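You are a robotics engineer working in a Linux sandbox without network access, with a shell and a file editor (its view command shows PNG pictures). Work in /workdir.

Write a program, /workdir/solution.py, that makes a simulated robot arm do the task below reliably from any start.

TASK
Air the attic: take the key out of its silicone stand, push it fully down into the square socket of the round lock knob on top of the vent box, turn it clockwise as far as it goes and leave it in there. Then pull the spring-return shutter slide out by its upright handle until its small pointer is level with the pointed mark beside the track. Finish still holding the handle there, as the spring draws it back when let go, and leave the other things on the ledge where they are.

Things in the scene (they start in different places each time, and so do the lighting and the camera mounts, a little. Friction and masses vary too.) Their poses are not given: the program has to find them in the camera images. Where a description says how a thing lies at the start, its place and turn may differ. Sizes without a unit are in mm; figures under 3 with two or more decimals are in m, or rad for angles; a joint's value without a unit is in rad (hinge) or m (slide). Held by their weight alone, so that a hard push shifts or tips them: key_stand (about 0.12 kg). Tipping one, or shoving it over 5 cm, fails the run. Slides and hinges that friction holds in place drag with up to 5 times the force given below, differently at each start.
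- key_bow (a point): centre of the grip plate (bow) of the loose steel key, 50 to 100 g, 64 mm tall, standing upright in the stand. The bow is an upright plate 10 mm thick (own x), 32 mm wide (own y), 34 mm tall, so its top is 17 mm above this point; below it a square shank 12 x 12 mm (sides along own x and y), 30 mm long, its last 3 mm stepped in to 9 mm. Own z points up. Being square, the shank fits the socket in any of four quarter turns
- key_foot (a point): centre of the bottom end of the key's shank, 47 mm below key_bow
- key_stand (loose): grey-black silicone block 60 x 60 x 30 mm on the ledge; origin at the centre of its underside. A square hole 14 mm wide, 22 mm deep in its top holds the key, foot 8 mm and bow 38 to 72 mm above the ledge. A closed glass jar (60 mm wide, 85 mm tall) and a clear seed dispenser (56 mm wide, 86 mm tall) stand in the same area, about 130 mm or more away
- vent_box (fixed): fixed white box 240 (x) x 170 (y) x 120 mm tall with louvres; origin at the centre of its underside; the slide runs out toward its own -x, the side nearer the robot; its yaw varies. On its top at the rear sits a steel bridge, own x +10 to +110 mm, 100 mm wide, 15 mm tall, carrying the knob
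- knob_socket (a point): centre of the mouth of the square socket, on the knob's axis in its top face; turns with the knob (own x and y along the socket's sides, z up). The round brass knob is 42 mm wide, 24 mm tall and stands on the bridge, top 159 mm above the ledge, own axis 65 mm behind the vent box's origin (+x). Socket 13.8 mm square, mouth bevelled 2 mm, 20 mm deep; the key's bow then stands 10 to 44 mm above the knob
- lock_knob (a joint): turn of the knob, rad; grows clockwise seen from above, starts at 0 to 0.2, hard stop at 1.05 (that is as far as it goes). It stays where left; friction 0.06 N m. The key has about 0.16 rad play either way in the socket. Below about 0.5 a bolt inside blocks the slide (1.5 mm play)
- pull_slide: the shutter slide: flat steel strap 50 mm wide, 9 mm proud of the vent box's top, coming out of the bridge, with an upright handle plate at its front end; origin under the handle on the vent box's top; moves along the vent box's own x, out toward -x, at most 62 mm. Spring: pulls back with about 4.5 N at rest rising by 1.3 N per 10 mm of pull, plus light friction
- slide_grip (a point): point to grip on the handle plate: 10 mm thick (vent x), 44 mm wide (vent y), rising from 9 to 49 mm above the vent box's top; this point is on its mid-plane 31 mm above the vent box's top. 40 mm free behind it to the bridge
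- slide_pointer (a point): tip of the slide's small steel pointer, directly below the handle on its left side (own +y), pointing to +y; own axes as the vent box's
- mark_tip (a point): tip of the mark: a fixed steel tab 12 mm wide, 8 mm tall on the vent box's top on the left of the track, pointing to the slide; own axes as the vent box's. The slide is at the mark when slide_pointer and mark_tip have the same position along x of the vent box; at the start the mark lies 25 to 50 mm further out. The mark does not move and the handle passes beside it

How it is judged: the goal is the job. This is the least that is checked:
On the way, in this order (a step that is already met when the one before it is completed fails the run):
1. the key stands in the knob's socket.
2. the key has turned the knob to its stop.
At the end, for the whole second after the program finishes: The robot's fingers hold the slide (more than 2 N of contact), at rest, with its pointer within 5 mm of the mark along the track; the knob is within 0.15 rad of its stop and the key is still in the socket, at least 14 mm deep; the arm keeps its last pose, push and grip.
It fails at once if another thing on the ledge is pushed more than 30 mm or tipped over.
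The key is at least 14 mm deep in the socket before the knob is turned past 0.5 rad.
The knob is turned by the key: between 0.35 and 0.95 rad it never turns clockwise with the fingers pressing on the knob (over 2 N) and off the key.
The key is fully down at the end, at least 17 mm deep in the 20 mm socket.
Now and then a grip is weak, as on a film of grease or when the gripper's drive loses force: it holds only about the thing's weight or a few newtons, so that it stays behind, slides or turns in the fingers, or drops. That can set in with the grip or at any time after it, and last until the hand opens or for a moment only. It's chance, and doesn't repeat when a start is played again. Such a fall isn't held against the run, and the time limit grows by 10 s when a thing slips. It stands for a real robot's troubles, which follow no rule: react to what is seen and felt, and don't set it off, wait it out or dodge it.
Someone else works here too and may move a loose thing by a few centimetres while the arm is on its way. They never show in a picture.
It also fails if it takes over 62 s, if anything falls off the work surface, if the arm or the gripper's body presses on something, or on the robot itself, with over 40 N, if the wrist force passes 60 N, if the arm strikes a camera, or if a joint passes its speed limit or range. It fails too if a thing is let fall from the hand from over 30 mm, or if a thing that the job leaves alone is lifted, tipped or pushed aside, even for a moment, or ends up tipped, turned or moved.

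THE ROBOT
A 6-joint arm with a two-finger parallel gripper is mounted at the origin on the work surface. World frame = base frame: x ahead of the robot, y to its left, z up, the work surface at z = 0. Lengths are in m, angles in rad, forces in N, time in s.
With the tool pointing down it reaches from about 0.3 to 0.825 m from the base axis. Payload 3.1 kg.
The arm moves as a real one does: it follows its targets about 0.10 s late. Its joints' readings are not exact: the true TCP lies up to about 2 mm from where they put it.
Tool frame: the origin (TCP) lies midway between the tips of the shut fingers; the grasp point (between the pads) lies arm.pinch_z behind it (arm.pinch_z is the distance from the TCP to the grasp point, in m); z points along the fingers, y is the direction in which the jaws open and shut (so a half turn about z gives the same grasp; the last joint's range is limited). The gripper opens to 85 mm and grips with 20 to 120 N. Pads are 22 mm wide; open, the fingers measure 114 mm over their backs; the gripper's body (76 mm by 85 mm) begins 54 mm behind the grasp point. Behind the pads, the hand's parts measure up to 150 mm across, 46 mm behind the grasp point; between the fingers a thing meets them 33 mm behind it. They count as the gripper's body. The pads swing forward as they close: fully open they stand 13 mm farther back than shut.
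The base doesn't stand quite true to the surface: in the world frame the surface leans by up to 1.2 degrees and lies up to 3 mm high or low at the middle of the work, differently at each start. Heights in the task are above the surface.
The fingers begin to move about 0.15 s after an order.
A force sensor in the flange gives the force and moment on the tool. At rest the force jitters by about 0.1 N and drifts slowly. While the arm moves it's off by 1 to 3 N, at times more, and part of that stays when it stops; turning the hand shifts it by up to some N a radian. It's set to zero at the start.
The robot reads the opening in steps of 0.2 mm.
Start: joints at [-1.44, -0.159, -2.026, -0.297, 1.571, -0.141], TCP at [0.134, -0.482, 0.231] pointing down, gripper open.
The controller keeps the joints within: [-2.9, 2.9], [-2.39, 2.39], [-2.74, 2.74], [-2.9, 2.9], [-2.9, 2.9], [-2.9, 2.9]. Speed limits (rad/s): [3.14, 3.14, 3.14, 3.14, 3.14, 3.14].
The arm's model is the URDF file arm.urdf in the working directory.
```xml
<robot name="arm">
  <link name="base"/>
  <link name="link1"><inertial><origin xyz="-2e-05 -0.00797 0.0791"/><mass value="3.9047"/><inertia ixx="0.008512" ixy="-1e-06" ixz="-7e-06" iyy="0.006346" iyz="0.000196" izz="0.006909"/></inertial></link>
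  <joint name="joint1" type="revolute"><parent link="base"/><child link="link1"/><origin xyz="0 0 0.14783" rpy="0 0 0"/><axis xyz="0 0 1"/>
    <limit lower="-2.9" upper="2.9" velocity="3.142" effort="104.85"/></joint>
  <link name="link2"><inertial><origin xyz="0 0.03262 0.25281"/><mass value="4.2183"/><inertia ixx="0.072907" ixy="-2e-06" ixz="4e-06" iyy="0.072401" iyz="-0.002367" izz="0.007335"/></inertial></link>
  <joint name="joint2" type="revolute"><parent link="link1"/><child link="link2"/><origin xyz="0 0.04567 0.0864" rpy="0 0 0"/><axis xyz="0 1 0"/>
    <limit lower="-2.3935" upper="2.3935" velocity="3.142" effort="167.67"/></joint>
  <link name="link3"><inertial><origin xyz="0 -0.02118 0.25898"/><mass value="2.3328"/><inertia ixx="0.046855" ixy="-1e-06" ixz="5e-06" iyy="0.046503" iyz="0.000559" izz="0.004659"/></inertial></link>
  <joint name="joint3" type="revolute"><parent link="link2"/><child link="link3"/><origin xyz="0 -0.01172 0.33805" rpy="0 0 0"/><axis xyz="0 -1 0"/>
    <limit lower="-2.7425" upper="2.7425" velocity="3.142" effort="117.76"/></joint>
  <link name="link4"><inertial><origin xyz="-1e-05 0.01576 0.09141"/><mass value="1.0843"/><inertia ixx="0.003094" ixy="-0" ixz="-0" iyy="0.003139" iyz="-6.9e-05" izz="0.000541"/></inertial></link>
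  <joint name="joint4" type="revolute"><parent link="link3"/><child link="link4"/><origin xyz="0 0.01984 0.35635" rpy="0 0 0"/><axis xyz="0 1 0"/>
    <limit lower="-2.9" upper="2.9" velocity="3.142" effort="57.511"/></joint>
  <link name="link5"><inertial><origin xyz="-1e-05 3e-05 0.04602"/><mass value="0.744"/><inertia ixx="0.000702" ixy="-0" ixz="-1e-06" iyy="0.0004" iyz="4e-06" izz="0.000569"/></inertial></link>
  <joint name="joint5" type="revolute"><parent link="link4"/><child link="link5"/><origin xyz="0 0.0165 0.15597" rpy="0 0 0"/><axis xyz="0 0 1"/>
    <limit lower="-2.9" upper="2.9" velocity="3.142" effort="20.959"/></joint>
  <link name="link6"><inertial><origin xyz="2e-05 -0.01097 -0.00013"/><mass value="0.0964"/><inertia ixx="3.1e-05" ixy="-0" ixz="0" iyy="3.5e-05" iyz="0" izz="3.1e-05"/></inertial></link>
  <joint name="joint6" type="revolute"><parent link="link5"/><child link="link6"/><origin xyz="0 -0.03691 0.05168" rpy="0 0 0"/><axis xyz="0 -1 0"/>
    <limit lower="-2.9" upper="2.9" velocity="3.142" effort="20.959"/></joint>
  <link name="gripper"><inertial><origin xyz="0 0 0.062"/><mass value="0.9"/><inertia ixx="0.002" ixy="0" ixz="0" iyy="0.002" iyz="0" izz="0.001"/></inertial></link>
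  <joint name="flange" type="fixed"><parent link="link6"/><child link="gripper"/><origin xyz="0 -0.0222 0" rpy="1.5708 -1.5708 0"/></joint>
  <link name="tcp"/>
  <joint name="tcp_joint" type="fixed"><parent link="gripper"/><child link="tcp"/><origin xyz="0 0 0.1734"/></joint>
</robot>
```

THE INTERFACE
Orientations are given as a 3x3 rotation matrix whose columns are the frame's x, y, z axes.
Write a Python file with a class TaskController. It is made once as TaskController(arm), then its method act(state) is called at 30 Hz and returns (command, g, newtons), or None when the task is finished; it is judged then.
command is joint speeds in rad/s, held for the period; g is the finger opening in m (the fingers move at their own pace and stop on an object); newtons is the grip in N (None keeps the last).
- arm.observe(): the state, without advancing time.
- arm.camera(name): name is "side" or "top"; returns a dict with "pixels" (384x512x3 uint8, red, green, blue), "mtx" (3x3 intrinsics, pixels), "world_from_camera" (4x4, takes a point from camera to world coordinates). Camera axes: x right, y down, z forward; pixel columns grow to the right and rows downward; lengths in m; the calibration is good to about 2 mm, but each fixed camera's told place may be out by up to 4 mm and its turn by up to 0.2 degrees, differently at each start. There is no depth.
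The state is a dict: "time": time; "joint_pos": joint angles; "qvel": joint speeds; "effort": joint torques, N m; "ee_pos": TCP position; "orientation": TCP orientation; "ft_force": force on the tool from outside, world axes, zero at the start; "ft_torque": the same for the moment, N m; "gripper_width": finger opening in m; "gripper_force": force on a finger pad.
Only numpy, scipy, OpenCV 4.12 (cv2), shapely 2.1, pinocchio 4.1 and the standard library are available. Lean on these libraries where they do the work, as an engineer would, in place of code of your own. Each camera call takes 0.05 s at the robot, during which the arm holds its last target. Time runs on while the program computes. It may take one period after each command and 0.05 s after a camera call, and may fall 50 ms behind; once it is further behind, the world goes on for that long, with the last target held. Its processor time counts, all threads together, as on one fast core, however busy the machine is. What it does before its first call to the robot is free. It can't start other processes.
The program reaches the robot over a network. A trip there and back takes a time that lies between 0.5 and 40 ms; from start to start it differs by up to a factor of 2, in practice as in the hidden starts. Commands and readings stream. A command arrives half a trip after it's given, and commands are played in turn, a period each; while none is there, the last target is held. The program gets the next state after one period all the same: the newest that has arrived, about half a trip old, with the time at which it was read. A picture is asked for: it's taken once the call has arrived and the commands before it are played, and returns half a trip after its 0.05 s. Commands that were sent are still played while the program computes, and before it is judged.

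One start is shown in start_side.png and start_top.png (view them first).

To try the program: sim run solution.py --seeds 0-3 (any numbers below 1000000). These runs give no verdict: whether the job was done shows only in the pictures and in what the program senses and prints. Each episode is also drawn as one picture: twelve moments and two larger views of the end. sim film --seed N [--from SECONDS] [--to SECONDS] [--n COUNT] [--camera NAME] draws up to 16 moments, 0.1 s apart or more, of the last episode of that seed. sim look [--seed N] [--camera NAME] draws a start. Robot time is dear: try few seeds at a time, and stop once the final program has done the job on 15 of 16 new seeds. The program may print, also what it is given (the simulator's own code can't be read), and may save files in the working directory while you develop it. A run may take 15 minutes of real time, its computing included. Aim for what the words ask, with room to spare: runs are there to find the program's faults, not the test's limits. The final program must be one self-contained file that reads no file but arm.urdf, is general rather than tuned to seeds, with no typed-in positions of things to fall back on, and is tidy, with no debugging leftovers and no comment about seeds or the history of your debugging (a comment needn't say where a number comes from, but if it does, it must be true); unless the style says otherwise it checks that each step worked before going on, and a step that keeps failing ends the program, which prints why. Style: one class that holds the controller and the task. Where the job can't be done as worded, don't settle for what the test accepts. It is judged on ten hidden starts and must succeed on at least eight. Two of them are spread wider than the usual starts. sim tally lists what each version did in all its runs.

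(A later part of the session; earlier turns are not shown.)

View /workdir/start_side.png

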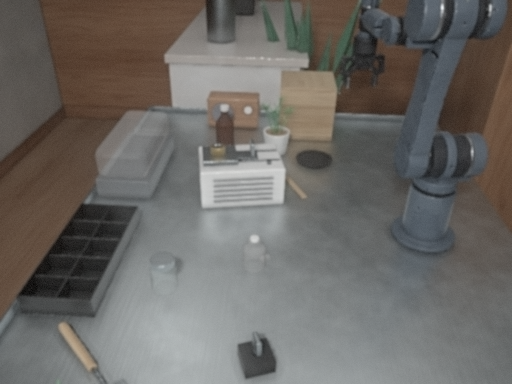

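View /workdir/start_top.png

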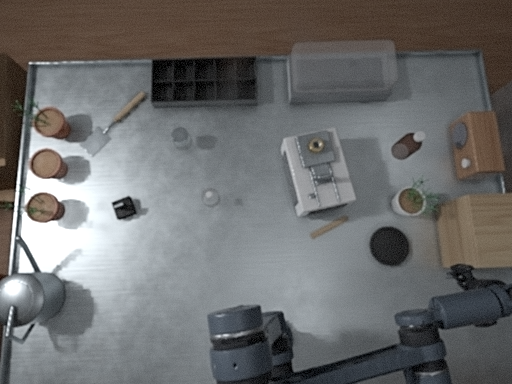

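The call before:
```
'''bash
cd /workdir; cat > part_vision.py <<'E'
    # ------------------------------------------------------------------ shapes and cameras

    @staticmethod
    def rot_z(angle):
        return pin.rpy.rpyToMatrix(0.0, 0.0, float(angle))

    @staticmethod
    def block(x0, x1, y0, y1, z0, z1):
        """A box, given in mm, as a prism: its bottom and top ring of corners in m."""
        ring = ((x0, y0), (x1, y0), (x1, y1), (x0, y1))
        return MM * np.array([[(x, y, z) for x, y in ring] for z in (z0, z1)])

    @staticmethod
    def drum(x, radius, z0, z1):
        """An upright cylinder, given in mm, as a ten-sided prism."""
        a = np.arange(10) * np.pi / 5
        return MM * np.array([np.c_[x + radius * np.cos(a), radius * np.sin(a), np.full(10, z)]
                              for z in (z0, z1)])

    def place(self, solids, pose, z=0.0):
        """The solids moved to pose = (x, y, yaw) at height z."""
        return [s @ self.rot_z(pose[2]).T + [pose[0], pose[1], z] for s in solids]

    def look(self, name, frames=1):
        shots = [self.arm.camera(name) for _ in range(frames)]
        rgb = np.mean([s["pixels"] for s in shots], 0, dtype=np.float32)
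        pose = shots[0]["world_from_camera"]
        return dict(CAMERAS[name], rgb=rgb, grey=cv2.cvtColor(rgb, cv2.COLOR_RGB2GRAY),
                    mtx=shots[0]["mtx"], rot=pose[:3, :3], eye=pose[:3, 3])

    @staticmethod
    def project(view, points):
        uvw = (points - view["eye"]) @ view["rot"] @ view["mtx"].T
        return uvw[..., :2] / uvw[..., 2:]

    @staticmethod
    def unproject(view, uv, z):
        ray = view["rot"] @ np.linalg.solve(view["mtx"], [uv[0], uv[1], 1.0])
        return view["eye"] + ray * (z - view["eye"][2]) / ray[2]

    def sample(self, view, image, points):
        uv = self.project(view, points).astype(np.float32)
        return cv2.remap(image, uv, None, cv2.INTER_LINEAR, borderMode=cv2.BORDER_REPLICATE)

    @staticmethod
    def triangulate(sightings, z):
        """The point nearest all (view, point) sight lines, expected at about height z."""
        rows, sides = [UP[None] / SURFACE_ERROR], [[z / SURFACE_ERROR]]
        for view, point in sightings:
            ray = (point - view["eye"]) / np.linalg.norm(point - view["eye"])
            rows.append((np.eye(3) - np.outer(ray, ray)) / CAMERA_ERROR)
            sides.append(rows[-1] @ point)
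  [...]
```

```text
seed 0: stopped at 34.82 s: the force at the wrist passed 60 N (34.82 s, 0.37 s of it while the program computed)
  peaks (forces smoothed over 0.04 s; joint_speed as a share of its limit): {'wrist_N': 67.04, 'joint_speed': 0.5}
  printed:
    box [ 0.5781 -0.0857  0.158 ] [array([ 0.5791, -0.0862, -0.2909]), array([ 0.5763, -0.0814, -0.2685])] [-0.061 -0.061] [1.0734 3.5967]
      stand [[0.284, 0.34, 0.289, -0.01], [0.392, 0.34, 0.289, 1.56], [0.532, 0.628, -0.471, 2.125]]
      stand [[0.208, 0.336, 0.285, 0.019], [0.364, 0.336, 0.285, 1.585]]
    key [0.3381 0.288  0.0015] -0.009989809016399231 0.625
      stand []
    top None
      stand [[0.21, 0.336, 0.285, 0.018], [0.368, 0.336, 0.285, 1.584]]
    side [0.3358 0.285  0.0177]
    touch-vision 0.01860376340858839 -0.004264260347466146 -0.004375087725953741
    depth [-0.0037  0.004  -0.0085]
    turned 1.5266666666666528
seed 0 drawn, picture: /workdir/pics/film_21_0.png
1 run
 0.00  135.1 -477.4  226.1 |   0.0   0.0   0.0 | -2.869 -0.000 |   0.0   0.0   0.0 | -0.00 -0.00  0.00 | 85.5 0 move
 0.76  135.0 -477.3  226.4 |   3.1   4.5   3.2 | -2.869 0.000 |  -0.6  -0.3  -0.4 | -0.01  0.01 -0.01 | 85.5 0 move
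 0.89  135.0 -474.4  233.2 |  13.7  17.5   8.4 | -2.877 0.008 |  -1.1  -1.4  -1.8 | -0.05  0.04 -0.00 | 71.0 0 move
 1.02  145.8 -459.2  249.0 |  19.5  27.2  11.5 | -2.875 0.007 |   1.0  -0.0  -0.9 | -0.05  0.04  0.00 | 51.6 0 move
 1.16  163.0 -434.1  268.0 |  19.6  28.0  12.2 | -2.874 0.006 |  -0.0  -0.3  -0.1 | -0.01  0.01 -0.00 | 50.0 0 move
 1.29  180.5 -406.9  283.6 |  14.6  19.4  10.7 | -2.871 0.003 |  -1.6  -0.5  -0.6 |  0.02  0.03  0.00 | 50.0 0 move
 1.43  196.0 -388.1  297.6 |   3.8   7.7   2.2 | -2.864 -0.005 |  -0.4   0.6  -0.9 |  0.05  0.02  0.00 | 50.0 0 move
 1.56  200.3 -382.5  303.2 |  -0.1   2.8  -3.2 | -2.866 -0.002 |  -0.6   0.2  -0.2 |  0.03  0.01 -0.00 | 50.0 0 move
 1.69  200.6 -381.8  303.7 |   4.2   9.1  -3.7 | -2.866 0.026 |  -0.6  -0.2  -1.5 |  0.00  0.04  0.01 | 50.0 0 move
 1.82  201.3 -378.0  308.6 |  17.8  27.1  -8.6 | -2.845 0.088 |  -4.0  -3.0   1.0 | -0.22  0.30 -0.01 | 50.0 0 move
 1.96  218.8 -353.8  308.7 |  25.7  41.5  -8.7 | -2.751 0.144 |   0.1  -1.8  -0.7 | -0.01  0.01 -0.00 | 50.0 0 move
 2.09  246.3 -313.9  309.2 |  33.0  54.5  -9.2 | -2.596 0.193 |  -2.7  -0.7  -0.7 | -0.04  0.14  0.01 | 50.0 0 move
 2.23  283.3 -260.3  309.6 |  36.5  62.4  -9.6 | -2.388 0.223 |  -5.1  -1.3   0.4 | -0.03  0.16  0.01 | 50.0 0 move
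 2.36  325.0 -198.6  309.8 |  35.9  63.1  -9.8 | -2.150 0.227 |  -5.1  -0.9  -0.5 | -0.05  0.13  0.02 | 50.0 0 move
 2.49  364.7 -132.0  304.6 |  32.8  52.2  -4.6 | -1.904 0.195 |  -8.1  -2.3  -2.3 | -0.08  0.23  0.04 | 50.0 0 move
 2.62  401.0  -75.8  305.0 |  24.6  38.7  -5.0 | -1.692 0.149 |  -6.9  -3.6  -0.6 | -0.08  0.27  0.05 | 50.0 0 move
 2.76  427.7  -33.9  304.7 |  14.9  22.7  -4.7 | -1.535 0.092 |  -6.1  -1.7  -1.7 | -0.09  0.23  0.06 | 50.0 0 move
 2.89  443.5   -9.4  304.5 |   5.8   8.3  -4.5 | -1.441 0.037 |  -7.6  -4.9   0.2 | -0.08  0.25  0.07 | 50.0 0 move
 3.02  450.4   -1.0  305.1 |  -0.4   1.0  -5.1 | -1.405 0.005 |  -7.9  -4.8  -0.1 | -0.13  0.27  0.07 | 50.0 0 move
 3.16  452.0   -0.8  305.3 |  -3.3   4.1  -6.4 | -1.400 0.016 |  -8.1  -5.2  -1.2 | -0.18  0.28  0.07 | 50.0 0 move
 3.29  452.8    1.9  306.0 |  -9.3  14.8 -11.7 | -1.380 0.061 |  -7.5  -5.2   0.1 | -0.17  0.24  0.07 | 50.0 0 move
 3.42  447.3   12.6  300.1 | -13.9  30.3 -14.8 | -1.315 0.122 |  -8.4  -5.8   0.1 | -0.18  0.28  0.07 | 50.0 0 move
 3.56  437.2   40.0  291.0 | -18.5  40.5 -18.6 | -1.183 0.172 |  -7.2  -9.2  -0.7 | -0.27  0.28  0.08 | 50.0 0 move
 3.69  423.0   79.3  278.0 | -22.0  46.7 -21.1 | -0.997 0.205 |  -8.3  -9.3   0.1 | -0.28  0.29  0.09 | 50.0 0 move
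 3.83  406.1  125.8  262.5 | -23.6  47.9 -21.9 | -0.777 0.216 |  -6.4  -9.6   0.1 | -0.30  0.28  0.09 | 50.0 0 move
 3.96  388.3  174.5  248.4 | -22.9  43.3 -22.9 | -0.548 0.199 |  -7.4  -9.7  -0.3 | -0.35  0.26  0.11 | 50.0 0 move
 4.09  369.3  223.3  233.7 | -17.5  29.6 -20.2 | -0.332 0.152 | -10.4  -2.1  -0.1 |  0.47  0.61  0.14 | 50.0 0 move
 4.22  356.3  256.9  222.0 | -13.4  18.9 -16.3 | -0.169 0.100 |  -4.9 -13.7   0.2 | -0.41  0.19  0.12 | 50.0 0 move
 4.36  347.6  279.0  214.4 |  -8.8   7.3 -12.3 | -0.065 0.046 |  -5.2 -12.4  -1.3 | -0.40  0.20  0.12 | 50.0 0 move
 4.49  343.7  288.2  210.1 |  -5.6  -0.2  -8.6 | -0.019 0.009 |  -4.6 -12.1  -0.4 | -0.41  0.19  0.13 | 50.0 0 move
 4.62  342.9  289.3  208.2 |  -4.8  -1.4  -8.6 | -0.011 0.001 |  -4.7 -13.3   0.0 | -0.44  0.17  0.13 | 50.0 0 move
 4.76  343.0  289.4  204.9 |  -4.8  -1.4 -15.6 | -0.011 0.001 |  -4.6 -13.3   0.2 | -0.44  0.16  0.12 | 50.0 0 move
 4.89  342.9  289.3  193.1 |  -4.8  -1.4 -23.3 | -0.011 0.001 |  -4.3 -12.8   0.5 | -0.42  0.18  0.12 | 50.0 0 move
 5.03  343.0  289.4  172.7 |  -4.9  -1.4 -27.4 | -0.011 0.001 |  -4.3 -13.0   0.1 | -0.43  0.18  0.12 | 50.0 0 move
 5.16  343.0  289.4  148.0 |  -4.8  -1.4 -25.5 | -0.011 0.001 |  -6.2 -13.7  -1.5 | -0.43  0.19  0.12 | 50.0 0 move
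 5.29  342.8  289.3  125.6 |  -4.7  -1.3 -18.3 | -0.011 0.001 |  -4.1 -13.3  -0.6 | -0.42  0.16  0.12 | 50.0 0 move
 5.42  342.7  289.2  111.1 |  -4.5  -1.2  -9.3 | -0.011 0.001 |  -4.8 -13.1  -0.7 | -0.44  0.17  0.13 | 50.0 0 move
 5.56  342.9  289.3  106.5 |  -4.8  -1.4  -5.0 | -0.011 0.001 |  -4.4 -13.0  -0.1 | -0.43  0.17  0.12 | 50.0 0 wait
 5.69  343.2  289.5  106.6 |  -5.1  -1.6  -5.1 | -0.011 0.001 |  -4.7 -13.0  -0.1 | -0.44  0.17  0.13 | 50.0 0 wait
 5.83  343.2  289.5  106.5 |  -5.0  -1.5  -5.0 | -0.011 0.001 |  -4.6 -13.0  -0.3 | -0.44  0.17  0.12 | 50.0 0 move
 6.06  343.1  289.5  106.4 |  -5.0  -1.5  -6.9 | -0.011 0.001 |  -4.5 -12.8   0.1 | -0.43  0.16  0.12 | 50.0 0 move
 6.19  343.3  289.6  103.8 |  -5.2  -1.6 -11.4 | -0.011 0.001 |  -4.5 -13.3   0.1 | -0.44  0.16  0.13 | 50.0 0 move
 6.33  343.3  289.6   95.9 |  -5.1  -1.6 -15.5 | -0.011 0.001 |  -5.1 -13.2   1.2 | -0.42  0.17  0.12 | 50.0 0 move
 6.46  343.2  289.6   83.5 |  -5.1  -1.6 -16.9 | -0.011 0.001 |  -4.8 -12.9  -0.2 | -0.43  0.17  0.12 | 50.0 0 move
 6.59  343.2  289.5   69.5 |  -5.0  -1.5 -14.9 | -0.011 0.001 |  -4.8 -12.9  -0.5 | -0.43  0.17  0.13 | 50.0 0 move
 6.72  343.0  289.4   57.8 |  -4.9  -1.4 -10.3 | -0.011 0.001 |  -3.9 -12.8   0.1 | -0.43  0.16  0.12 | 50.0 0 move
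 6.86  343.1  289.4   51.3 |  -4.9  -1.5  -5.8 | -0.011 0.001 |  -4.9 -12.7  -0.2 | -0.42  0.18  0.12 | 50.0 0 move
 6.99  343.3  289.7   49.9 |  -5.1  -1.7  -4.4 | -0.011 0.001 |  -4.4 -12.5   0.2 | -0.44  0.18  0.12 | 50.0 0 wait
 7.12  343.4  289.8   50.0 |  -5.2  -1.8  -4.5 | -0.011 0.001 |  -5.0 -13.0   0.0 | -0.43  0.19  0.13 | 50.0 0 wait
 7.26  343.4  289.8   50.0 |  -5.3  -1.8  -4.5 | -0.011 0.001 |  -5.0 -12.8   0.0 | -0.43  0.18  0.13 | 50.0 0 close
 7.39  343.4  289.8   50.0 |  -5.2  -1.8  -4.5 | -0.011 0.001 |  -4.8 -12.7   0.1 | -0.43  0.18  0.12 | 48.7 0 close
 7.53  343.4  289.8   50.0 |  -5.2  -1.8  -4.5 | -0.011 0.001 |  -4.6 -12.7  -0.1 | -0.43  0.17  0.12 | 29.2 0 close
 7.66  343.2  290.1   50.0 |  -5.1  -2.1  -4.5 | -0.011 0.001 |  -3.6 -10.2   2.9 | -0.07 -0.62  0.13 | 9.4 25 close
 7.79  343.8  289.6   50.2 |  -5.7  -1.6  -4.7 | -0.012 0.002 |  -4.2 -12.4   0.9 | -0.45  0.15  0.12 | 8.9 62 close
 7.92  343.8  289.6   50.2 |  -5.7  -1.6  -4.7 | -0.012 0.002 |  -4.4 -12.5   1.2 | -0.45  0.17  0.12 | 8.9 62 close
 8.06  343.8  289.6   50.2 |  -5.7  -1.6  -4.7 | -0.012 0.002 |  -4.2 -12.6   0.8 | -0.45  0.15  0.12 | 8.9 62 close
 8.19  343.8  289.6   50.2 |  -5.7  -1.6  -4.7 | -0.012 0.002 |  -4.2 -12.5   1.3 | -0.46  0.15  0.11 | 8.9 62 close
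 8.32  343.8  289.6   50.2 |  -5.7  -1.6  -4.7 | -0.012 0.002 |  -4.3 -13.0   1.0 | -0.45  0.15  0.12 | 8.9 62 close
 8.46  343.8  289.6   50.2 |  -5.7  -1.6  -4.5 | -0.012 0.002 |  -4.1 -12.4   1.0 | -0.45  0.16  0.12 | 8.9 62 lift
 8.59  343.8  289.6   50.2 |  -5.7  -1.6  -2.0 | -0.012 0.002 |  -4.3 -12.6   1.0 | -0.45  0.15  0.13 | 8.9 62 lift
 8.72  342.5  288.9   50.9 |  -4.3  -0.9   4.3 | -0.012 0.002 |  -3.7 -12.0  -1.5 | -0.31  0.13  0.12 | 8.9 62 lift
 8.86  340.3  287.5   56.7 |  -2.2   0.5   9.0 | -0.012 0.002 |  -4.8 -12.9  -2.8 | -0.40  0.11  0.13 | 8.9 62 lift
 8.99  340.5  287.6   67.7 |  -2.3   0.4   9.2 | -0.012 0.002 |  -4.8 -13.5  -0.3 | -0.43  0.16  0.12 | 8.9 62 lift
 9.12  340.6  287.7   79.0 |  -2.5   0.3   6.9 | -0.012 0.002 |  -4.5 -12.7  -0.4 | -0.43  0.17  0.13 | 8.9 62 lift
 9.26  341.2  288.0   88.3 |  -3.0  -0.1   2.4 | -0.012 0.002 |  -4.7 -13.0  -0.6 | -0.44  0.17  0.13 | 8.9 62 lift
 9.39  342.3  288.7   94.0 |  -4.1  -0.7  -2.5 | -0.012 0.002 |  -4.9 -12.5  -1.0 | -0.43  0.16  0.12 | 8.9 62 lift
 9.53  342.6  288.9   95.4 |  -4.4  -0.9  -1.1 | -0.012 0.002 |  -4.4 -12.9  -1.8 | -0.43  0.15  0.12 | 9.6 23 lift
 9.66  342.3  288.7   99.2 |  -4.2  -0.7   9.4 | -0.012 0.002 |  -4.3 -13.9  -1.8 | -0.45  0.17  0.13 | 9.7 14 lift
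 9.79  342.3  288.7  115.1 |  -4.1  -0.7  20.9 | -0.012 0.002 |  -5.1 -12.3  -2.0 | -0.43  0.17  0.13 | 9.7 14 lift
 9.93  342.5  288.8  143.6 |  -4.3  -0.8  26.7 | -0.012 0.002 |  -4.6 -12.4  -2.4 | -0.43  0.17  0.13 | 9.7 14 lift
10.06  342.7  289.0  178.3 |  -4.5  -1.0  23.8 | -0.012 0.002 |  -3.8 -11.3  -0.9 | -0.43  0.16  0.12 | 9.7 14 lift
10.19  342.7  289.0  209.8 |  -4.6  -1.0  13.6 | -0.012 0.002 |  -5.0 -11.5  -0.2 | -0.44  0.18  0.13 | 9.7 14 lift
10.32  342.6  288.9  230.0 |  -4.5  -0.9   1.2 | -0.012 0.002 |  -4.3 -12.7  -0.1 | -0.42  0.18  0.13 | 9.7 14 lift
10.46  342.3  288.6  236.3 |  -4.1  -0.8  -4.8 | -0.012 0.002 |  -4.4 -12.7  -1.0 | -0.44  0.16  0.13 | 9.7 14 carry
10.59  342.1  288.3  236.2 |  -2.2  -3.4  -4.8 | -0.012 -0.014 |  -4.3 -12.3  -1.1 | -0.41  0.17  0.12 | 9.7 14 carry
10.72  343.2  286.7  237.0 |   2.3 -11.5  -5.7 | -0.026 -0.053 |  -5.1 -12.5  -0.8 | -0.37  0.23  0.13 | 9.7 14 carry
10.86  351.1  276.3  239.7 |   4.8 -19.5  -8.8 | -0.087 -0.092 |  -6.1 -12.4  -1.2 | -0.36  0.23  0.12 | 9.7 14 carry
10.99  363.0  256.6  240.3 |   8.5 -27.2 -10.0 | -0.192 -0.135 |  -6.2 -11.3  -1.5 | -0.35  0.23  0.12 | 9.7 14 carry
11.12  379.4  227.9  239.8 |  12.3 -34.0 -10.3 | -0.345 -0.174 |  -7.7 -11.3  -0.6 | -0.33  0.27  0.12 | 9.7 14 carry
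11.26  399.1  191.1  239.5 |  16.1 -38.5 -10.8 | -0.540 -0.202 |  -8.4 -11.0   0.7 | -0.31  0.28  0.11 | 9.7 14 carry
11.39  419.5  148.4  233.8 |  21.0 -40.2  -6.1 | -0.765 -0.218 |  -8.5  -9.1  -2.0 | -0.27  0.30  0.10 | 9.7 14 carry
11.53  444.9  103.9  233.3 |  20.9 -40.1  -6.5 | -1.005 -0.218 |  -9.1  -7.5  -2.4 | -0.22  0.31  0.09 | 9.7 14 carry
11.66  470.0   59.6  232.4 |  19.3 -37.1  -6.4 | -1.243 -0.203 |  -8.0  -6.9   0.4 | -0.18  0.30  0.08 | 9.7 14 carry
11.79  493.0   18.6  231.5 |  16.4 -31.5  -6.3 | -1.463 -0.175 |  -8.6  -5.0  -0.9 | -0.14  0.27  0.06 | 9.7 14 carry
11.93  512.6  -17.7  230.7 |  12.5 -22.6  -6.1 | -1.653 -0.133 |  -6.3  -4.5  -0.3 | -0.10  0.25  0.06 | 9.7 14 carry
12.06  526.8  -49.7  230.1 |   8.8  -9.0  -5.9 | -1.803 -0.083 |  -6.3  -2.4  -1.8 | -0.17  0.20  0.05 | 9.7 14 carry
12.19  536.6  -67.0  229.7 |   4.5  -1.5  -5.7 | -1.897 -0.041 |  -6.1  -2.5  -1.1 | -0.08  0.21  0.04 | 9.7 14 carry
12.32  542.1  -75.6  229.7 |   0.6   4.3  -5.7 | -1.946 -0.009 |  -6.4  -0.9  -0.8 | -0.04  0.22  0.04 | 9.7 14 carry
12.46  544.8  -76.6  229.6 |  -1.9   5.1  -5.8 | -1.958 0.003 |  -6.7  -1.0  -1.1 | -0.03  0.23  0.04 | 9.7 14 carry
12.59  545.8  -76.2  229.2 |  -3.0   4.7  -9.6 | -1.959 0.004 |  -6.4  -0.9  -1.1 | -0.03  0.23  0.04 | 9.7 14 carry
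12.72  548.8  -76.6  228.6 |  -6.0   5.1 -19.2 | -1.959 0.004 |  -6.1  -1.4   0.8 | -0.04  0.21  0.04 | 9.7 14 carry
12.86  547.9  -75.7  215.6 |  -5.0   4.2 -19.1 | -1.958 0.003 |  -6.5  -1.8  -1.0 | -0.04  0.23  0.03 | 9.7 14 carry
12.99  547.2  -74.6  201.4 |  -4.4   3.1 -15.0 | -1.957 0.002 |  -6.0  -2.3  -0.6 | -0.02  0.22  0.03 | 9.7 14 carry
13.12  546.8  -74.1  191.1 |  -4.0   2.6  -8.9 | -1.956 0.001 |  -6.3  -1.5  -0.4 | -0.03  0.23  0.03 | 9.7 14 carry
13.26  546.8  -74.0  187.5 |  -4.0   2.5  -5.5 | -1.956 0.001 |  -6.0  -1.7  -1.0 | -0.04  0.23  0.04 | 9.7 14 tz
13.39  547.0  -74.0  187.5 |  -4.1   2.5  -5.5 | -1.956 0.001 |  -6.0  -1.8  -0.4 | -0.05  0.23  0.03 | 9.7 14 tz
13.53  546.9  -74.0  187.4 |  -4.0   2.5  -5.7 | -1.956 0.001 |  -6.4  -1.9  -0.4 | -0.04  0.24  0.04 | 9.7 14 tz
13.66  546.9  -74.0  187.0 |  -4.1   2.5  -6.7 | -1.956 0.001 |  -6.1  -2.0  -0.4 | -0.05  0.22  0.04 | 9.7 14 tz
13.79  546.8  -73.9  185.4 |  -3.9   2.4  -6.4 | -1.956 0.001 |  -6.4  -1.8  -0.7 | -0.04  0.21  0.03 | 9.7 14 tz
13.93  546.8  -73.9  184.0 |  -3.9   2.4  -6.4 | -1.956 0.001 |  -6.2  -1.7  -0.1 | -0.03  0.23  0.03 | 9.7 14 tz
14.06  546.8  -73.9  182.7 |  -3.9   2.4  -6.3 | -1.956 0.001 |  -6.4  -0.9  -0.4 | -0.02  0.23  0.04 | 9.7 14 tz
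14.19  546.8  -73.9  181.3 |  -4.0   2.4  -6.3 | -1.956 0.001 |  -6.2  -1.6  -0.4 | -0.02  0.21  0.04 | 9.7 14 tz
14.32  546.8  -73.9  180.0 |  -4.0   2.4  -6.3 | -1.956 0.001 |  -6.1  -1.2  -0.7 | -0.03  0.23  0.03 | 9.7 14 tz
14.46  546.8  -73.9  178.6 |  -4.0   2.4  -6.3 | -1.956 0.001 |  -6.0  -1.9  -0.6 | -0.04  0.22  0.03 | 9.7 14 tz
14.59  546.8  -73.9  177.3 |  -4.0   2.4  -6.3 | -1.956 0.001 |  -6.1  -1.4  -0.9 | -0.04  0.22  0.04 | 9.7 14 tz
14.72  546.8  -74.0  176.0 |  -4.0   2.4  -6.3 | -1.956 0.001 |  -6.3  -1.8  -0.8 | -0.04  0.22  0.04 | 9.7 14 tz
14.86  546.9  -73.9  174.6 |  -4.0   2.4  -6.3 | -1.956 0.001 |  -6.3  -1.8  -0.8 | -0.04  0.21  0.03 | 9.7 14 tz
14.99  546.9  -74.0  173.3 |  -4.0   2.5  -6.3 | -1.956 0.001 |  -5.8  -1.4  -0.6 | -0.04  0.22  0.04 | 9.7 14 tz
15.12  547.3  -74.1  172.7 |  -4.4   2.6  -7.0 | -1.956 0.001 |  -6.5  -1.7   1.8 | -0.09  0.22  0.03 | 9.7 14 tz
15.26  547.1  -74.1  171.1 |  -4.3   2.6  -6.8 | -1.956 0.001 |  -6.3  -1.9   1.5 | -0.09  0.21  0.03 | 9.7 14 tz
15.39  547.0  -74.0  169.5 |  -4.1   2.5  -6.5 | -1.956 0.001 |  -6.0  -2.2   1.5 | -0.08  0.20  0.03 | 9.7 14 tz
15.53  546.9  -74.0  168.1 |  -4.1   2.5  -6.4 | -1.956 0.001 |  -6.4  -2.0   1.1 | -0.09  0.20  0.03 | 9.7 14 tz
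15.66  546.9  -74.0  166.7 |  -4.1   2.5  -6.3 | -1.956 0.001 |  -5.2  -1.9   0.8 | -0.08  0.19  0.03 | 9.7 14 tz
15.79  547.2  -74.1  165.8 |  -4.3   2.6  -6.8 | -1.956 0.001 |  -5.8  -1.4   3.3 | -0.06  0.30  0.03 | 9.9 14 tz
15.93  547.8  -74.4  165.6 |  -4.9   2.9  -7.0 | -1.956 0.001 |  -6.8  -1.1   6.7 | -0.04  0.37  0.03 | 9.9 14 tz
16.06  547.9  -74.4  165.6 |  -5.1   2.9  -7.0 | -1.956 0.001 |  -6.5  -1.3   6.9 | -0.05  0.36  0.03 | 9.9 14 tz
16.19  547.9  -74.4  165.6 |  -5.1   2.9  -7.0 | -1.956 0.001 |  -6.5  -1.0   7.0 | -0.04  0.36  0.04 | 9.9 14 tz
16.32  547.9  -74.4  165.6 |  -5.1   2.9  -7.0 | -1.956 0.001 |  -7.1  -1.2   7.2 | -0.04  0.37  0.04 | 9.9 14 tz
16.46  547.9  -74.4  165.6 |  -5.1   2.9  -4.4 | -1.956 0.001 |  -6.7  -1.3   7.1 | -0.04  0.36  0.04 | 9.9 14 tz
16.59  547.3  -74.2  165.5 |  -4.4   2.7   2.6 | -1.956 0.001 |  -5.9  -1.6   9.3 | -0.02  0.11  0.03 | 9.9 15 tz
16.73  544.3  -72.9  166.2 |  -1.4   1.4   4.4 | -1.955 0.000 |  -6.1  -0.7  -1.6 | -0.03  0.22  0.03 | 9.9 8 tz
16.86  545.1  -72.7  170.4 |  -2.2   1.2   0.3 | -1.955 -0.000 |  -5.6  -1.7  -0.6 | -0.04  0.21  0.04 | 9.9 13 ta
< truncated lines 139-143 >
...  -73.9  177.9 |  -3.4   0.5  -7.3 | -1.954 -0.001 |  -6.6  -1.6  -1.7 | -0.06  0.25  0.03 | 9.7 14 ta
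17.66  551.8  -74.5  176.7 |  -3.1   0.6  -6.1 | -1.955 -0.000 |  -6.9  -1.4  -1.5 | -0.05  0.26  0.04 | 9.7 14 ta
17.79  553.0  -75.5  176.2 |  -3.0   1.2  -5.5 | -1.956 0.001 |  -6.8  -1.2  -1.1 | -0.02  0.25  0.04 | 9.7 14 ta
17.93  554.1  -76.6  175.9 |  -2.9   1.7  -5.3 | -1.957 0.002 |  -6.5  -0.8  -0.9 | -0.01  0.26  0.03 | 9.7 14 ta
18.06  555.3  -77.3  175.8 |  -2.9   1.9  -5.1 | -1.957 0.002 |  -6.2  -1.2  -0.9 |  0.00  0.26  0.03 | 9.7 14 ta
18.19  556.5  -77.9  175.8 |  -2.9   2.0  -5.1 | -1.957 0.002 |  -6.7  -1.5  -0.9 | -0.01  0.27  0.03 | 9.7 14 ta
18.32  557.8  -78.4  175.8 |  -2.9   2.0  -5.1 | -1.957 0.002 |  -6.3  -1.6  -0.7 | -0.03  0.28  0.03 | 9.7 14 ta
18.46  559.0  -78.7  175.8 |  -2.9   1.9  -5.1 | -1.956 0.001 |  -6.6  -1.6  -0.7 | -0.02  0.27  0.03 | 9.7 14 ta
18.59  560.3  -79.3  175.8 |  -2.9   1.9  -5.1 | -1.956 0.001 |  -6.7  -1.2  -0.2 | -0.01  0.28  0.04 | 9.7 14 ta
18.73  561.5  -79.9  175.8 |  -2.9   2.0  -5.1 | -1.956 0.001 |  -6.9  -1.1  -0.9 | -0.01  0.30  0.04 | 9.7 14 ta
18.86  562.7  -80.4  175.8 |  -2.9   2.0  -5.1 | -1.956 0.001 |  -6.6  -0.8  -0.8 | -0.01  0.28  0.03 | 9.7 14 ta
18.99  564.0  -80.9  175.8 |  -2.9   2.1  -5.1 | -1.956 0.001 |  -6.5  -1.8  -1.1 | -0.02  0.29  0.03 | 9.7 14 ta
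19.12  565.2  -81.4  175.8 |  -2.9   2.1  -5.1 | -1.956 0.001 |  -6.4  -1.7  -0.6 | -0.01  0.27  0.03 | 9.7 14 ta
19.26  566.4  -81.9  175.8 |  -2.9   2.1  -5.1 | -1.956 0.001 |  -6.8  -0.9  -1.0 | -0.00  0.28  0.04 | 9.7 14 ta
19.39  567.7  -82.4  175.8 |  -2.9   2.1  -5.1 | -1.956 0.001 |  -6.8  -1.0  -1.1 | -0.01  0.30  0.04 | 9.7 14 ta
19.52  568.9  -82.9  175.8 |  -2.9   2.1  -5.1 | -1.956 0.001 |  -6.3  -1.5  -0.9 |  0.00  0.29  0.04 | 9.7 14 ta
19.66  569.9  -83.4  175.8 |  -3.9   2.5  -5.1 | -1.956 0.001 |  -6.6  -0.4  -0.5 |  0.02  0.27  0.03 | 9.7 14 ta
19.79  570.0  -83.4  175.8 |  -3.9   2.5  -5.1 | -1.956 0.001 |  -6.6  -0.6  -0.4 |  0.01  0.28  0.04 | 9.7 14 ta
19.93  570.0  -83.4  175.8 |  -3.9   2.5  -5.1 | -1.956 0.001 |  -6.3  -0.9  -0.4 |  0.01  0.28  0.04 | 9.7 14 ta
20.06  570.0  -83.4  175.8 |  -4.0   2.5  -5.1 | -1.956 0.001 |  -6.1  -1.0  -0.3 |  0.01  0.28  0.04 | 9.7 14 ta
20.19  570.0  -83.4  175.8 |  -6.5   3.6  -5.1 | -1.956 0.001 |  -6.2  -0.9  -0.4 |  0.01  0.28  0.04 | 9.7 14 ta
20.32  568.8  -83.3  176.0 |  -9.5   5.1  -5.4 | -1.956 0.001 |  -5.4  -1.4  -0.5 | -0.05  0.20  0.04 | 9.7 14 ta
20.46  564.1  -81.9  175.2 |  -5.5   4.1  -4.6 | -1.956 0.001 |  -5.8  -1.4  -1.2 | -0.04  0.21  0.03 | 9.7 14 ta
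20.59  562.7  -81.5  175.3 |  -2.2   8.4  -4.6 | -1.956 0.001 |  -4.9  -1.7  -1.0 | -0.05  0.20  0.02 | 9.7 14 ta
20.73  563.1  -78.9  175.3 |   2.6  18.6  -4.6 | -1.964 0.009 |  -6.1  -1.7  -1.5 | -0.05  0.20  0.03 | 9.7 14 ta
20.86  567.8  -64.6  175.3 |   3.2  17.2  -4.6 | -1.962 0.007 |  -5.9  -2.4  -0.8 | -0.05  0.22  0.03 | 9.7 14 ta
20.99  574.9  -43.9  176.1 |  -2.0   1.2  -5.5 | -1.949 -0.006 |  -6.2  -0.0  -0.7 |  0.17  0.20  0.03 | 9.7 14 ta
21.12  577.0  -41.5  176.0 |  -3.0  -1.6  -5.4 | -1.951 -0.004 |  -6.3  -1.0  -0.8 |  0.02  0.22  0.04 | 9.7 14 ta
21.26  579.5  -42.7  176.2 |   2.8  -3.7  -5.5 | -1.952 -0.003 |  -6.2  -1.5  -0.6 | -0.03  0.27  0.04 | 9.7 14 ta
21.39  588.8  -46.6  176.5 |   6.2  -5.0  -5.8 | -1.955 0.000 |  -6.8  -1.0  -0.9 | -0.03  0.24  0.04 | 9.7 14 ta
21.52  600.7  -52.3  176.1 |   2.6  -2.6  -5.4 | -1.956 0.001 |  -6.7  -0.6  -1.1 | -0.03  0.20  0.04 | 9.7 14 ta
21.66  607.6  -56.2  175.7 |  -3.2   0.8  -5.1 | -1.956 0.001 |  -6.1  -0.9  -1.6 | -0.04  0.20  0.04 | 9.7 14 tb
21.79  608.5  -57.2  175.8 |  -4.2   1.8  -5.1 | -1.956 0.001 |  -6.1  -0.6  -1.1 | -0.02  0.22  0.04 | 9.7 14 tb
21.93  608.5  -57.5  175.8 |  -4.1   2.1  -5.1 | -1.956 0.001 |  -6.2  -0.8  -0.8 | -0.02  0.21  0.04 | 9.7 14 tb
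22.06  608.4  -57.8  175.8 |  -4.5   1.2  -5.1 | -1.956 0.001 |  -6.2  -0.7  -0.7 | -0.01  0.22  0.04 | 9.7 14 tb
22.19  608.3  -59.2  175.8 |  -4.9   1.3  -5.1 | -1.956 0.001 |  -5.9  -0.7  -1.2 | -0.02  0.22  0.04 | 9.7 14 tb
22.32  608.2  -60.6  175.8 |  -5.3   1.5  -5.1 | -1.956 0.001 |  -6.0  -0.8  -1.1 | -0.02  0.21  0.04 | 9.7 14 tb
22.46  608.0  -61.9  175.8 |  -5.6   1.6  -5.1 | -1.956 0.001 |  -5.9  -0.4  -1.0 | -0.01  0.22  0.04 | 9.7 14 tb
22.59  607.6  -63.2  175.6 |  -5.8   1.6  -5.0 | -1.956 0.001 |  -6.2  -1.1  -0.4 | -0.03  0.22  0.03 | 9.7 14 tb
22.73  606.4  -64.2  175.3 |  -5.0   1.4  -4.7 | -1.956 0.001 |  -6.0  -1.5  -1.4 | -0.03  0.21  0.04 | 9.7 14 tb
22.86  605.4  -65.4  175.5 |  -4.6   1.3  -4.8 | -1.956 0.001 |  -5.3  -0.6  -1.1 | -0.01  0.20  0.04 | 9.7 14 tb
22.99  604.7  -66.6  175.5 |  -4.3   1.3  -4.9 | -1.956 0.001 |  -6.0  -0.9  -0.8 | -0.03  0.20  0.03 | 9.7 14 tb
23.12  604.0  -67.9  175.5 |  -4.1   1.4  -4.9 | -1.956 0.001 |  -6.1  -1.4  -0.3 | -0.03  0.20  0.03 | 9.7 14 tb
23.26  603.4  -69.1  175.5 |  -4.0   1.4  -4.8 | -1.956 0.001 |  -6.1  -1.1  -0.7 | -0.01  0.22  0.04 | 9.7 14 tb
23.39  602.9  -70.3  175.4 |  -4.0   1.3  -4.8 | -1.956 0.001 |  -5.9  -0.0  -1.2 |  0.20  0.16  0.02 | 9.7 14 tb
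23.52  602.8  -70.6  175.6 |  -4.4   0.4  -5.0 | -1.955 0.000 |  -4.6   2.8  -1.2 |  0.77 -0.11 -0.01 | 9.7 14 tb
23.66  602.6  -71.0  175.8 |  -4.4   0.1  -5.1 | -1.957 0.002 |  -3.4   4.9  -1.7 |  1.35 -0.37 -0.04 | 9.7 16 tb
23.79  602.5  -71.0  175.9 |  -4.3   0.2  -5.2 | -1.956 0.001 |  -3.3   5.5  -1.4 |  1.48 -0.43 -0.05 | 9.7 16 tb
23.93  602.5  -71.0  175.9 |  -4.3   0.2  -5.2 | -1.956 0.001 |  -3.1   5.3  -1.7 |  1.48 -0.42 -0.05 | 9.7 16 tb
24.06  602.5  -71.1  175.9 |  -4.3   0.2  -5.2 | -1.956 0.001 |  -3.3   5.0  -1.6 |  1.41 -0.39 -0.04 | 9.9 14 tb
24.19  602.5  -71.1  175.9 |  -4.0   1.0  -5.2 | -1.956 0.001 |  -3.3   5.1  -1.5 |  1.41 -0.38 -0.04 | 9.9 14 over
24.32  602.5  -71.1  175.9 |  -3.0   3.7  -5.2 | -1.956 0.001 |  -3.1   5.0  -1.3 |  1.40 -0.38 -0.04 | 9.9 14 over
24.46  602.5  -70.9  175.9 |  -2.8   3.7  -4.9 | -1.957 0.002 |  -4.0   3.7  -1.4 |  1.14 -0.26 -0.03 | 9.9 12 over
24.59  602.5  -70.9  175.9 |  -2.9   3.8   1.1 | -1.958 0.003 |  -3.6   4.1  -0.7 |  1.19 -0.27 -0.03 | 9.9 12 over
24.73  601.1  -70.5  179.1 |  -1.5   3.4   7.3 | -1.958 0.003 |  -5.5   4.6  -2.0 |  1.24 -0.26 -0.03 | 9.9 13 over
24.86  601.5  -70.7  188.5 |  -1.9   3.6   2.1 | -1.958 0.003 |  -3.4   4.0  -2.1 |  1.19 -0.27 -0.02 | 8.6 65 over
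24.99  601.6  -70.8  192.4 |  -2.1   3.0  -1.6 | -1.958 0.003 |  -4.1   2.6  -2.0 |  0.97 -0.29 -0.02 | 8.6 65 over
25.12  601.5  -70.8  192.6 |  -3.1  -2.5  -1.3 | -1.958 0.003 |  -3.5   2.9  -2.3 |  1.02 -0.36 -0.01 | 8.6 65 over
25.26  601.1  -72.0  193.2 |  -4.6 -11.2  -0.9 | -1.955 -0.000 |  -1.4  11.4  -3.5 |  2.99 -0.88 -0.11 | 8.6 65 over
25.39  600.7  -74.8  194.4 |  -6.1 -17.6  -1.3 | -1.949 -0.006 |   3.2  24.3  -3.2 |  5.92 -1.92 -0.28 | 8.6 72 over
25.52  600.5  -77.6  195.8 |  -6.7 -18.9  -2.3 | -1.943 -0.012 |   6.8  33.1  -2.3 |  8.00 -2.76 -0.40 | 8.6 85 over
25.66  600.4  -78.7  196.5 |  -6.7 -18.0  -2.9 | -1.940 -0.015 |   7.9  35.7  -2.0 |  8.52 -3.06 -0.46 | 8.6 89 ins
25.79  600.4  -78.8  196.6 |  -6.6 -17.9  -2.9 | -1.939 -0.016 |   7.8  34.8  -1.5 |  8.37 -3.04 -0.44 | 8.6 89 ins
25.93  600.4  -78.8  196.6 |  -6.6 -17.9  -3.4 | -1.939 -0.016 |   7.7  34.5  -0.3 |  8.34 -3.05 -0.39 | 8.6 89 ins
26.06  600.5  -79.8  197.5 |  -6.8 -16.9  -5.9 | -1.940 -0.015 |   3.9  32.1   6.2 |  7.87 -2.12 -0.43 | 8.6 86 ins
26.19  600.6  -80.1  197.7 |  -6.8 -16.5  -7.7 | -1.941 -0.014 |   2.5  32.3   6.9 |  7.89 -1.80 -0.42 | 8.6 86 ins
26.32  599.7  -85.6  198.1 |  -5.9 -11.1  -8.5 | -1.945 -0.010 | -11.0  23.8  11.9 |  5.94  1.41 -0.19 | 8.6 72 ins
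26.46  597.5 -101.0  197.8 |  -3.7   4.3  -8.2 | -1.961 0.006 |  -7.2   9.1   8.0 |  1.68  0.84  0.01 | 8.6 66 ins
26.59  598.2  -97.7  198.3 |  -4.5   1.0  -8.7 | -1.956 0.001 |  -4.0   9.4   0.6 |  1.16  0.02  0.04 | 8.6 65 ins
26.73  597.5 -100.7  198.1 |  -3.7   4.1  -8.5 | -1.959 0.004 | -10.7  -0.5   2.8 |  0.22  1.33  0.03 | 8.6 65 ins
26.86  597.6 -100.7  198.0 |  -3.9   4.0  -7.5 | -1.958 0.003 | -11.4  -0.4   6.3 |  0.25  1.49  0.02 | 8.6 66 ins
26.99  597.6 -100.7  197.9 |  -3.8   4.0  -7.3 | -1.958 -0.024 | -11.0  -0.3   6.8 |  0.23  1.41  0.03 | 8.6 66 turn
27.12  597.4 -100.9  197.9 |  -3.6   4.3  -7.3 | -1.987 -0.048 | -10.0  -0.4   6.8 |  0.21  1.29  0.03 | 8.6 66 turn
27.26  597.2 -101.4  197.9 |  -3.4   4.7  -7.3 | -2.039 -0.050 | -10.0   0.5   7.3 |  0.28  1.45  0.05 | 8.6 66 turn
27.39  597.0 -101.8  197.9 |  -3.2   5.1  -7.2 | -2.092 -0.050 | -11.8   0.6   8.1 |  0.29  1.80  0.06 | 8.6 66 turn
27.52  597.0 -101.8  197.8 |  -3.2   5.2  -7.2 | -2.138 -0.057 | -12.5   0.9   9.7 |  0.29  2.10  0.07 | 8.6 66 turn
27.66  596.9 -101.7  197.8 |  -3.2   5.2  -7.2 | -2.192 -0.057 | -13.9   1.6  10.3 |  0.42  2.43  0.08 | 8.6 66 turn
27.79  596.8 -101.7  197.7 |  -3.3   5.3  -7.1 | -2.245 -0.057 | -15.5   1.7  11.4 |  0.50  2.85  0.09 | 8.6 66 turn
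27.93  596.7 -101.7  197.7 |  -3.4   5.4  -7.1 | -2.298 -0.057 | -17.2   1.4  12.2 |  0.58  3.28  0.12 | 8.6 66 turn
28.06  596.5 -102.0  197.6 |  -3.5   5.7  -7.0 | -2.351 -0.057 | -18.6   1.3  14.1 |  0.46  3.88  0.15 | 8.6 67 turn
28.19  596.3 -102.6  197.5 |  -3.6   6.4  -6.9 | -2.405 -0.056 | -22.0   1.9  15.2 |  0.65  4.56  0.20 | 8.6 67 turn
28.32  596.2 -103.1  197.5 |  -3.9   7.0  -6.9 | -2.460 -0.055 | -18.3   2.8  15.2 |  0.72  3.88  0.18 | 8.6 67 turn
28.46  597.0 -103.3  198.5 |  -4.7   7.3  -7.9 | -2.515 -0.054 |  -4.8   1.0   6.1 |  0.20  0.59  0.04 | 8.6 65 turn
28.59  597.2 -104.1  199.1 |  -4.5   8.1  -8.5 | -2.569 -0.053 |  -2.1  -0.4  14.8 |  0.01  0.13  0.02 | 8.6 67 turn
28.73  597.1 -104.3  199.0 |  -4.1   8.4  -8.4 | -2.623 -0.052 |  -3.3   0.2  16.8 |  0.05  0.46  0.02 | 8.6 67 turn
28.86  597.0 -104.5  199.0 |  -3.8   8.5  -8.4 | -2.676 -0.052 |  -3.1   0.0  16.3 |  0.03  0.47  0.03 | 8.6 67 turn
28.99  597.0 -104.6  199.0 |  -3.4   8.6  -8.4 | -2.730 -0.052 |  -2.0  -0.4  16.2 |  0.03  0.45  0.02 | 8.6 67 turn
29.12  596.9 -104.8  198.9 |  -2.9   8.8  -8.3 | -2.784 -0.051 |  -1.7  -0.4  16.1 |  0.03  0.45  0.03 | 8.6 67 turn
29.26  597.0 -104.8  199.0 |  -2.7   8.9  -8.4 | -2.837 -0.051 |  -2.2  -0.2  12.9 |  0.03  0.44  0.03 | 8.6 67 turn
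29.39  597.1 -104.9  199.0 |  -2.4   8.9  -8.4 | -2.891 -0.051 |  -2.0  -0.1  10.5 |  0.01  0.40  0.03 | 8.6 66 turn
29.52  597.4 -104.9  198.9 |  -2.3   9.0  -8.3 | -2.944 -0.051 |  -1.9   0.8  10.4 |  0.06  0.44  0.02 | 8.6 66 turn
29.66  597.7 -105.0  198.8 |  -2.2   9.1  -8.2 | -2.998 -0.050 |  -0.9  -0.4  10.1 |  0.07  0.43  0.02 | 8.6 66 turn
29.79  598.1 -105.1  198.7 |  -2.1   9.2  -8.0 | -3.052 -0.050 |  -0.8   0.7   9.9 |  0.05  0.30  0.03 | 8.6 66 turn
29.93  598.5 -105.2  198.6 |  -2.1   9.3  -8.0 | -3.105 6.233 |  -0.1   0.1   9.4 |  0.09  0.36  0.02 | 8.6 66 turn
30.06  598.9 -105.3  198.5 |  -2.0   9.4  -7.9 | 3.124 -0.050 |   0.0  -0.7  10.0 |  0.09  0.33  0.02 | 8.6 66 turn
30.19  599.3 -105.4  198.4 |  -2.0   9.6  -7.8 | 3.071 -0.049 |   0.2  -0.7   9.6 |  0.10  0.30  0.02 | 8.6 66 turn
30.32  599.7 -105.5  198.2 |  -1.9   9.7  -7.6 | 3.017 -0.049 |   0.8  -1.0   8.5 |  0.08  0.26  0.02 | 8.6 66 turn
30.46  599.9 -105.3  197.0 |  -1.6   9.3  -6.4 | 2.964 -0.049 |   3.7  -1.7   5.9 | -0.01 -0.17  0.00 | 8.6 65 turn
30.59  600.3 -105.2  196.8 |  -1.8   9.3  -6.2 | 2.914 -0.013 |   2.2  -1.0   5.5 |  0.08  0.15  0.02 | 8.6 65 turn
30.73  600.3 -105.2  196.7 |  -1.9   9.3  -6.1 | 2.903 -0.002 |   2.3  -1.3   5.2 |  0.02  0.05  0.01 | 8.6 65 turn
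30.86  600.3 -105.2  196.7 |  -1.9   9.3  -6.0 | 2.902 -0.001 |   2.2  -1.2   5.3 |  0.03  0.04  0.01 | 8.6 65 turn
30.99  600.3 -105.2  196.7 |  -1.9   9.3  -6.0 | 2.902 -0.000 |   2.3  -1.3   5.6 |  0.03  0.06  0.01 | 8.6 65 turn
31.12  600.3 -105.2  196.6 |  -1.9   9.3  -6.0 | 2.902 0.039 |   2.2  -1.4   5.7 |  0.02  0.05  0.02 | 8.6 65 turn
31.26  600.5 -105.0  196.8 |  -2.1   9.1  -6.1 | 2.948 0.052 |   3.7  -0.9   4.7 | -0.05 -0.30 -0.00 | 8.6 65 turn
31.39  600.7 -104.7  196.9 |  -2.3   8.8  -6.3 | 2.991 0.010 |   2.9  -1.2   5.1 | -0.04 -0.25  0.00 | 8.6 65 open
31.52  600.2 -104.4  195.7 |  -1.7   8.5  -5.1 | 2.995 0.006 |   2.0  -1.1   0.1 | -0.02 -0.04  0.01 | 14.5 0 open
31.66  600.4 -102.0  194.4 |  -2.0   6.0  -3.8 | 2.998 0.003 |   2.6  -0.9  -0.1 | -0.04 -0.09  0.00 | 34.3 0 open
31.79  601.4  -99.8  195.0 |  -3.0   3.9  -4.4 | 3.002 -0.000 |   2.4  -0.9  -0.1 | -0.03 -0.08  0.00 | 39.9 0 open
31.93  602.1  -97.7  195.5 |  -3.7   1.8  -4.9 | 3.005 -0.004 |   2.6  -1.1  -0.4 | -0.03 -0.10  0.00 | 39.9 0 open
32.06  602.4  -95.9  195.5 |  -4.0  -0.0  -4.5 | 3.005 -0.004 |   2.2  -1.3   0.4 | -0.06 -0.07  0.00 | 39.9 0 open
32.19  602.4  -95.9  195.8 |  -4.0  -0.0   2.0 | 3.005 -0.003 |   2.3  -1.2  -0.0 | -0.04 -0.08 -0.00 | 39.9 0 open
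32.33  601.7  -95.7  199.7 |  -3.2  -0.2  13.7 | 3.004 -0.003 |   2.0  -1.7  -2.4 | -0.03 -0.05  0.00 | 39.9 0 open
32.46  602.6  -95.9  217.6 |  -4.2  -0.0  12.6 | 3.004 -0.003 |   1.8  -0.5   0.5 | -0.02 -0.06  0.00 | 39.9 0 open
32.59  602.9  -95.9  234.3 |  -4.4  -0.0   5.1 | 3.004 -0.003 |   2.2  -1.7   0.4 | -0.02 -0.08 -0.00 | 39.9 0 open
32.73  602.8  -95.9  243.7 |  -4.4  -0.0  -3.1 | 3.004 -0.003 |   2.8  -0.5   1.0 | -0.00 -0.07  0.01 | 39.9 0 open
32.86  602.0  -96.7  244.9 |  -7.1   1.7  -4.3 | 3.002 -0.006 |   2.0  -0.6  -0.8 | -0.01 -0.06  0.00 | 39.9 0 open
32.99  598.9  -96.9  249.4 | -16.9   5.5  -8.8 | 2.994 -0.016 |   3.4  -1.4   0.8 | -0.03 -0.13  0.00 | 39.9 0 open
33.12  583.2  -93.1  247.0 | -22.7   7.4  -6.4 | 2.973 -0.026 |   3.5  -0.2  -0.9 | -0.03 -0.11  0.01 | 39.9 0 open
33.26  561.6  -87.2  247.7 | -25.9   8.3  -7.1 | 2.942 -0.030 |   5.1  -0.7  -0.2 | -0.02 -0.11  0.01 | 39.9 0 open
33.39  537.4  -80.6  248.4 | -23.2   7.5  -7.8 | 2.908 -0.027 |   1.7  -0.7   0.7 | -0.03 -0.07  0.00 | 39.9 0 open
33.52  518.0  -75.2  249.9 | -16.7   5.6  -9.3 | 2.879 -0.016 |   2.4  -1.2   0.3 | -0.01 -0.07  0.01 | 39.9 0 open
33.66  506.3  -72.0  249.9 |  -8.5   3.4  -9.3 | 2.862 -0.004 |   3.6  -1.7   0.3 | -0.02 -0.08  0.01 | 39.9 0 open
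33.89  501.7  -71.2  247.0 |  -3.9   2.6  -6.9 | 2.856 0.001 |   3.5  -2.0   0.7 | -0.05 -0.10  0.00 | 39.9 0 open
34.02  500.9  -71.0  245.5 |  -3.1   2.4 -10.4 | 2.856 0.001 |   3.1  -2.2   1.1 | -0.05 -0.11  0.01 | 39.9 0 open
34.16  500.8  -71.0  241.4 |  -3.1   2.3 -18.1 | 2.856 0.001 |   3.3  -1.8   1.9 | -0.03 -0.12  0.01 | 39.9 0 open
34.29  500.9  -71.1  228.1 |  -3.2   2.4 -22.7 | 2.856 0.001 |   3.1  -1.7   0.4 | -0.04 -0.10  0.00 | 39.9 0 open
34.42  501.1  -71.1  209.5 |  -3.3   2.4 -25.0 | 2.856 0.001 |   2.7  -2.3   0.3 | -0.05 -0.10  0.00 | 39.9 0 open
34.56  501.1  -71.1  188.5 |  -3.4   2.5 -23.8 | 2.856 0.001 |   1.9  -0.8   0.5 | -0.04 -0.10  0.01 | 39.9 0 open
34.69  501.1  -71.1  168.8 |  -3.4   2.5 -19.3 | 2.856 0.001 |   2.9  -1.9   0.7 | -0.04 -0.10  0.01 | 39.9 0 open

real	0m49.330s
user	0m0.022s
sys	0m0.008s
```

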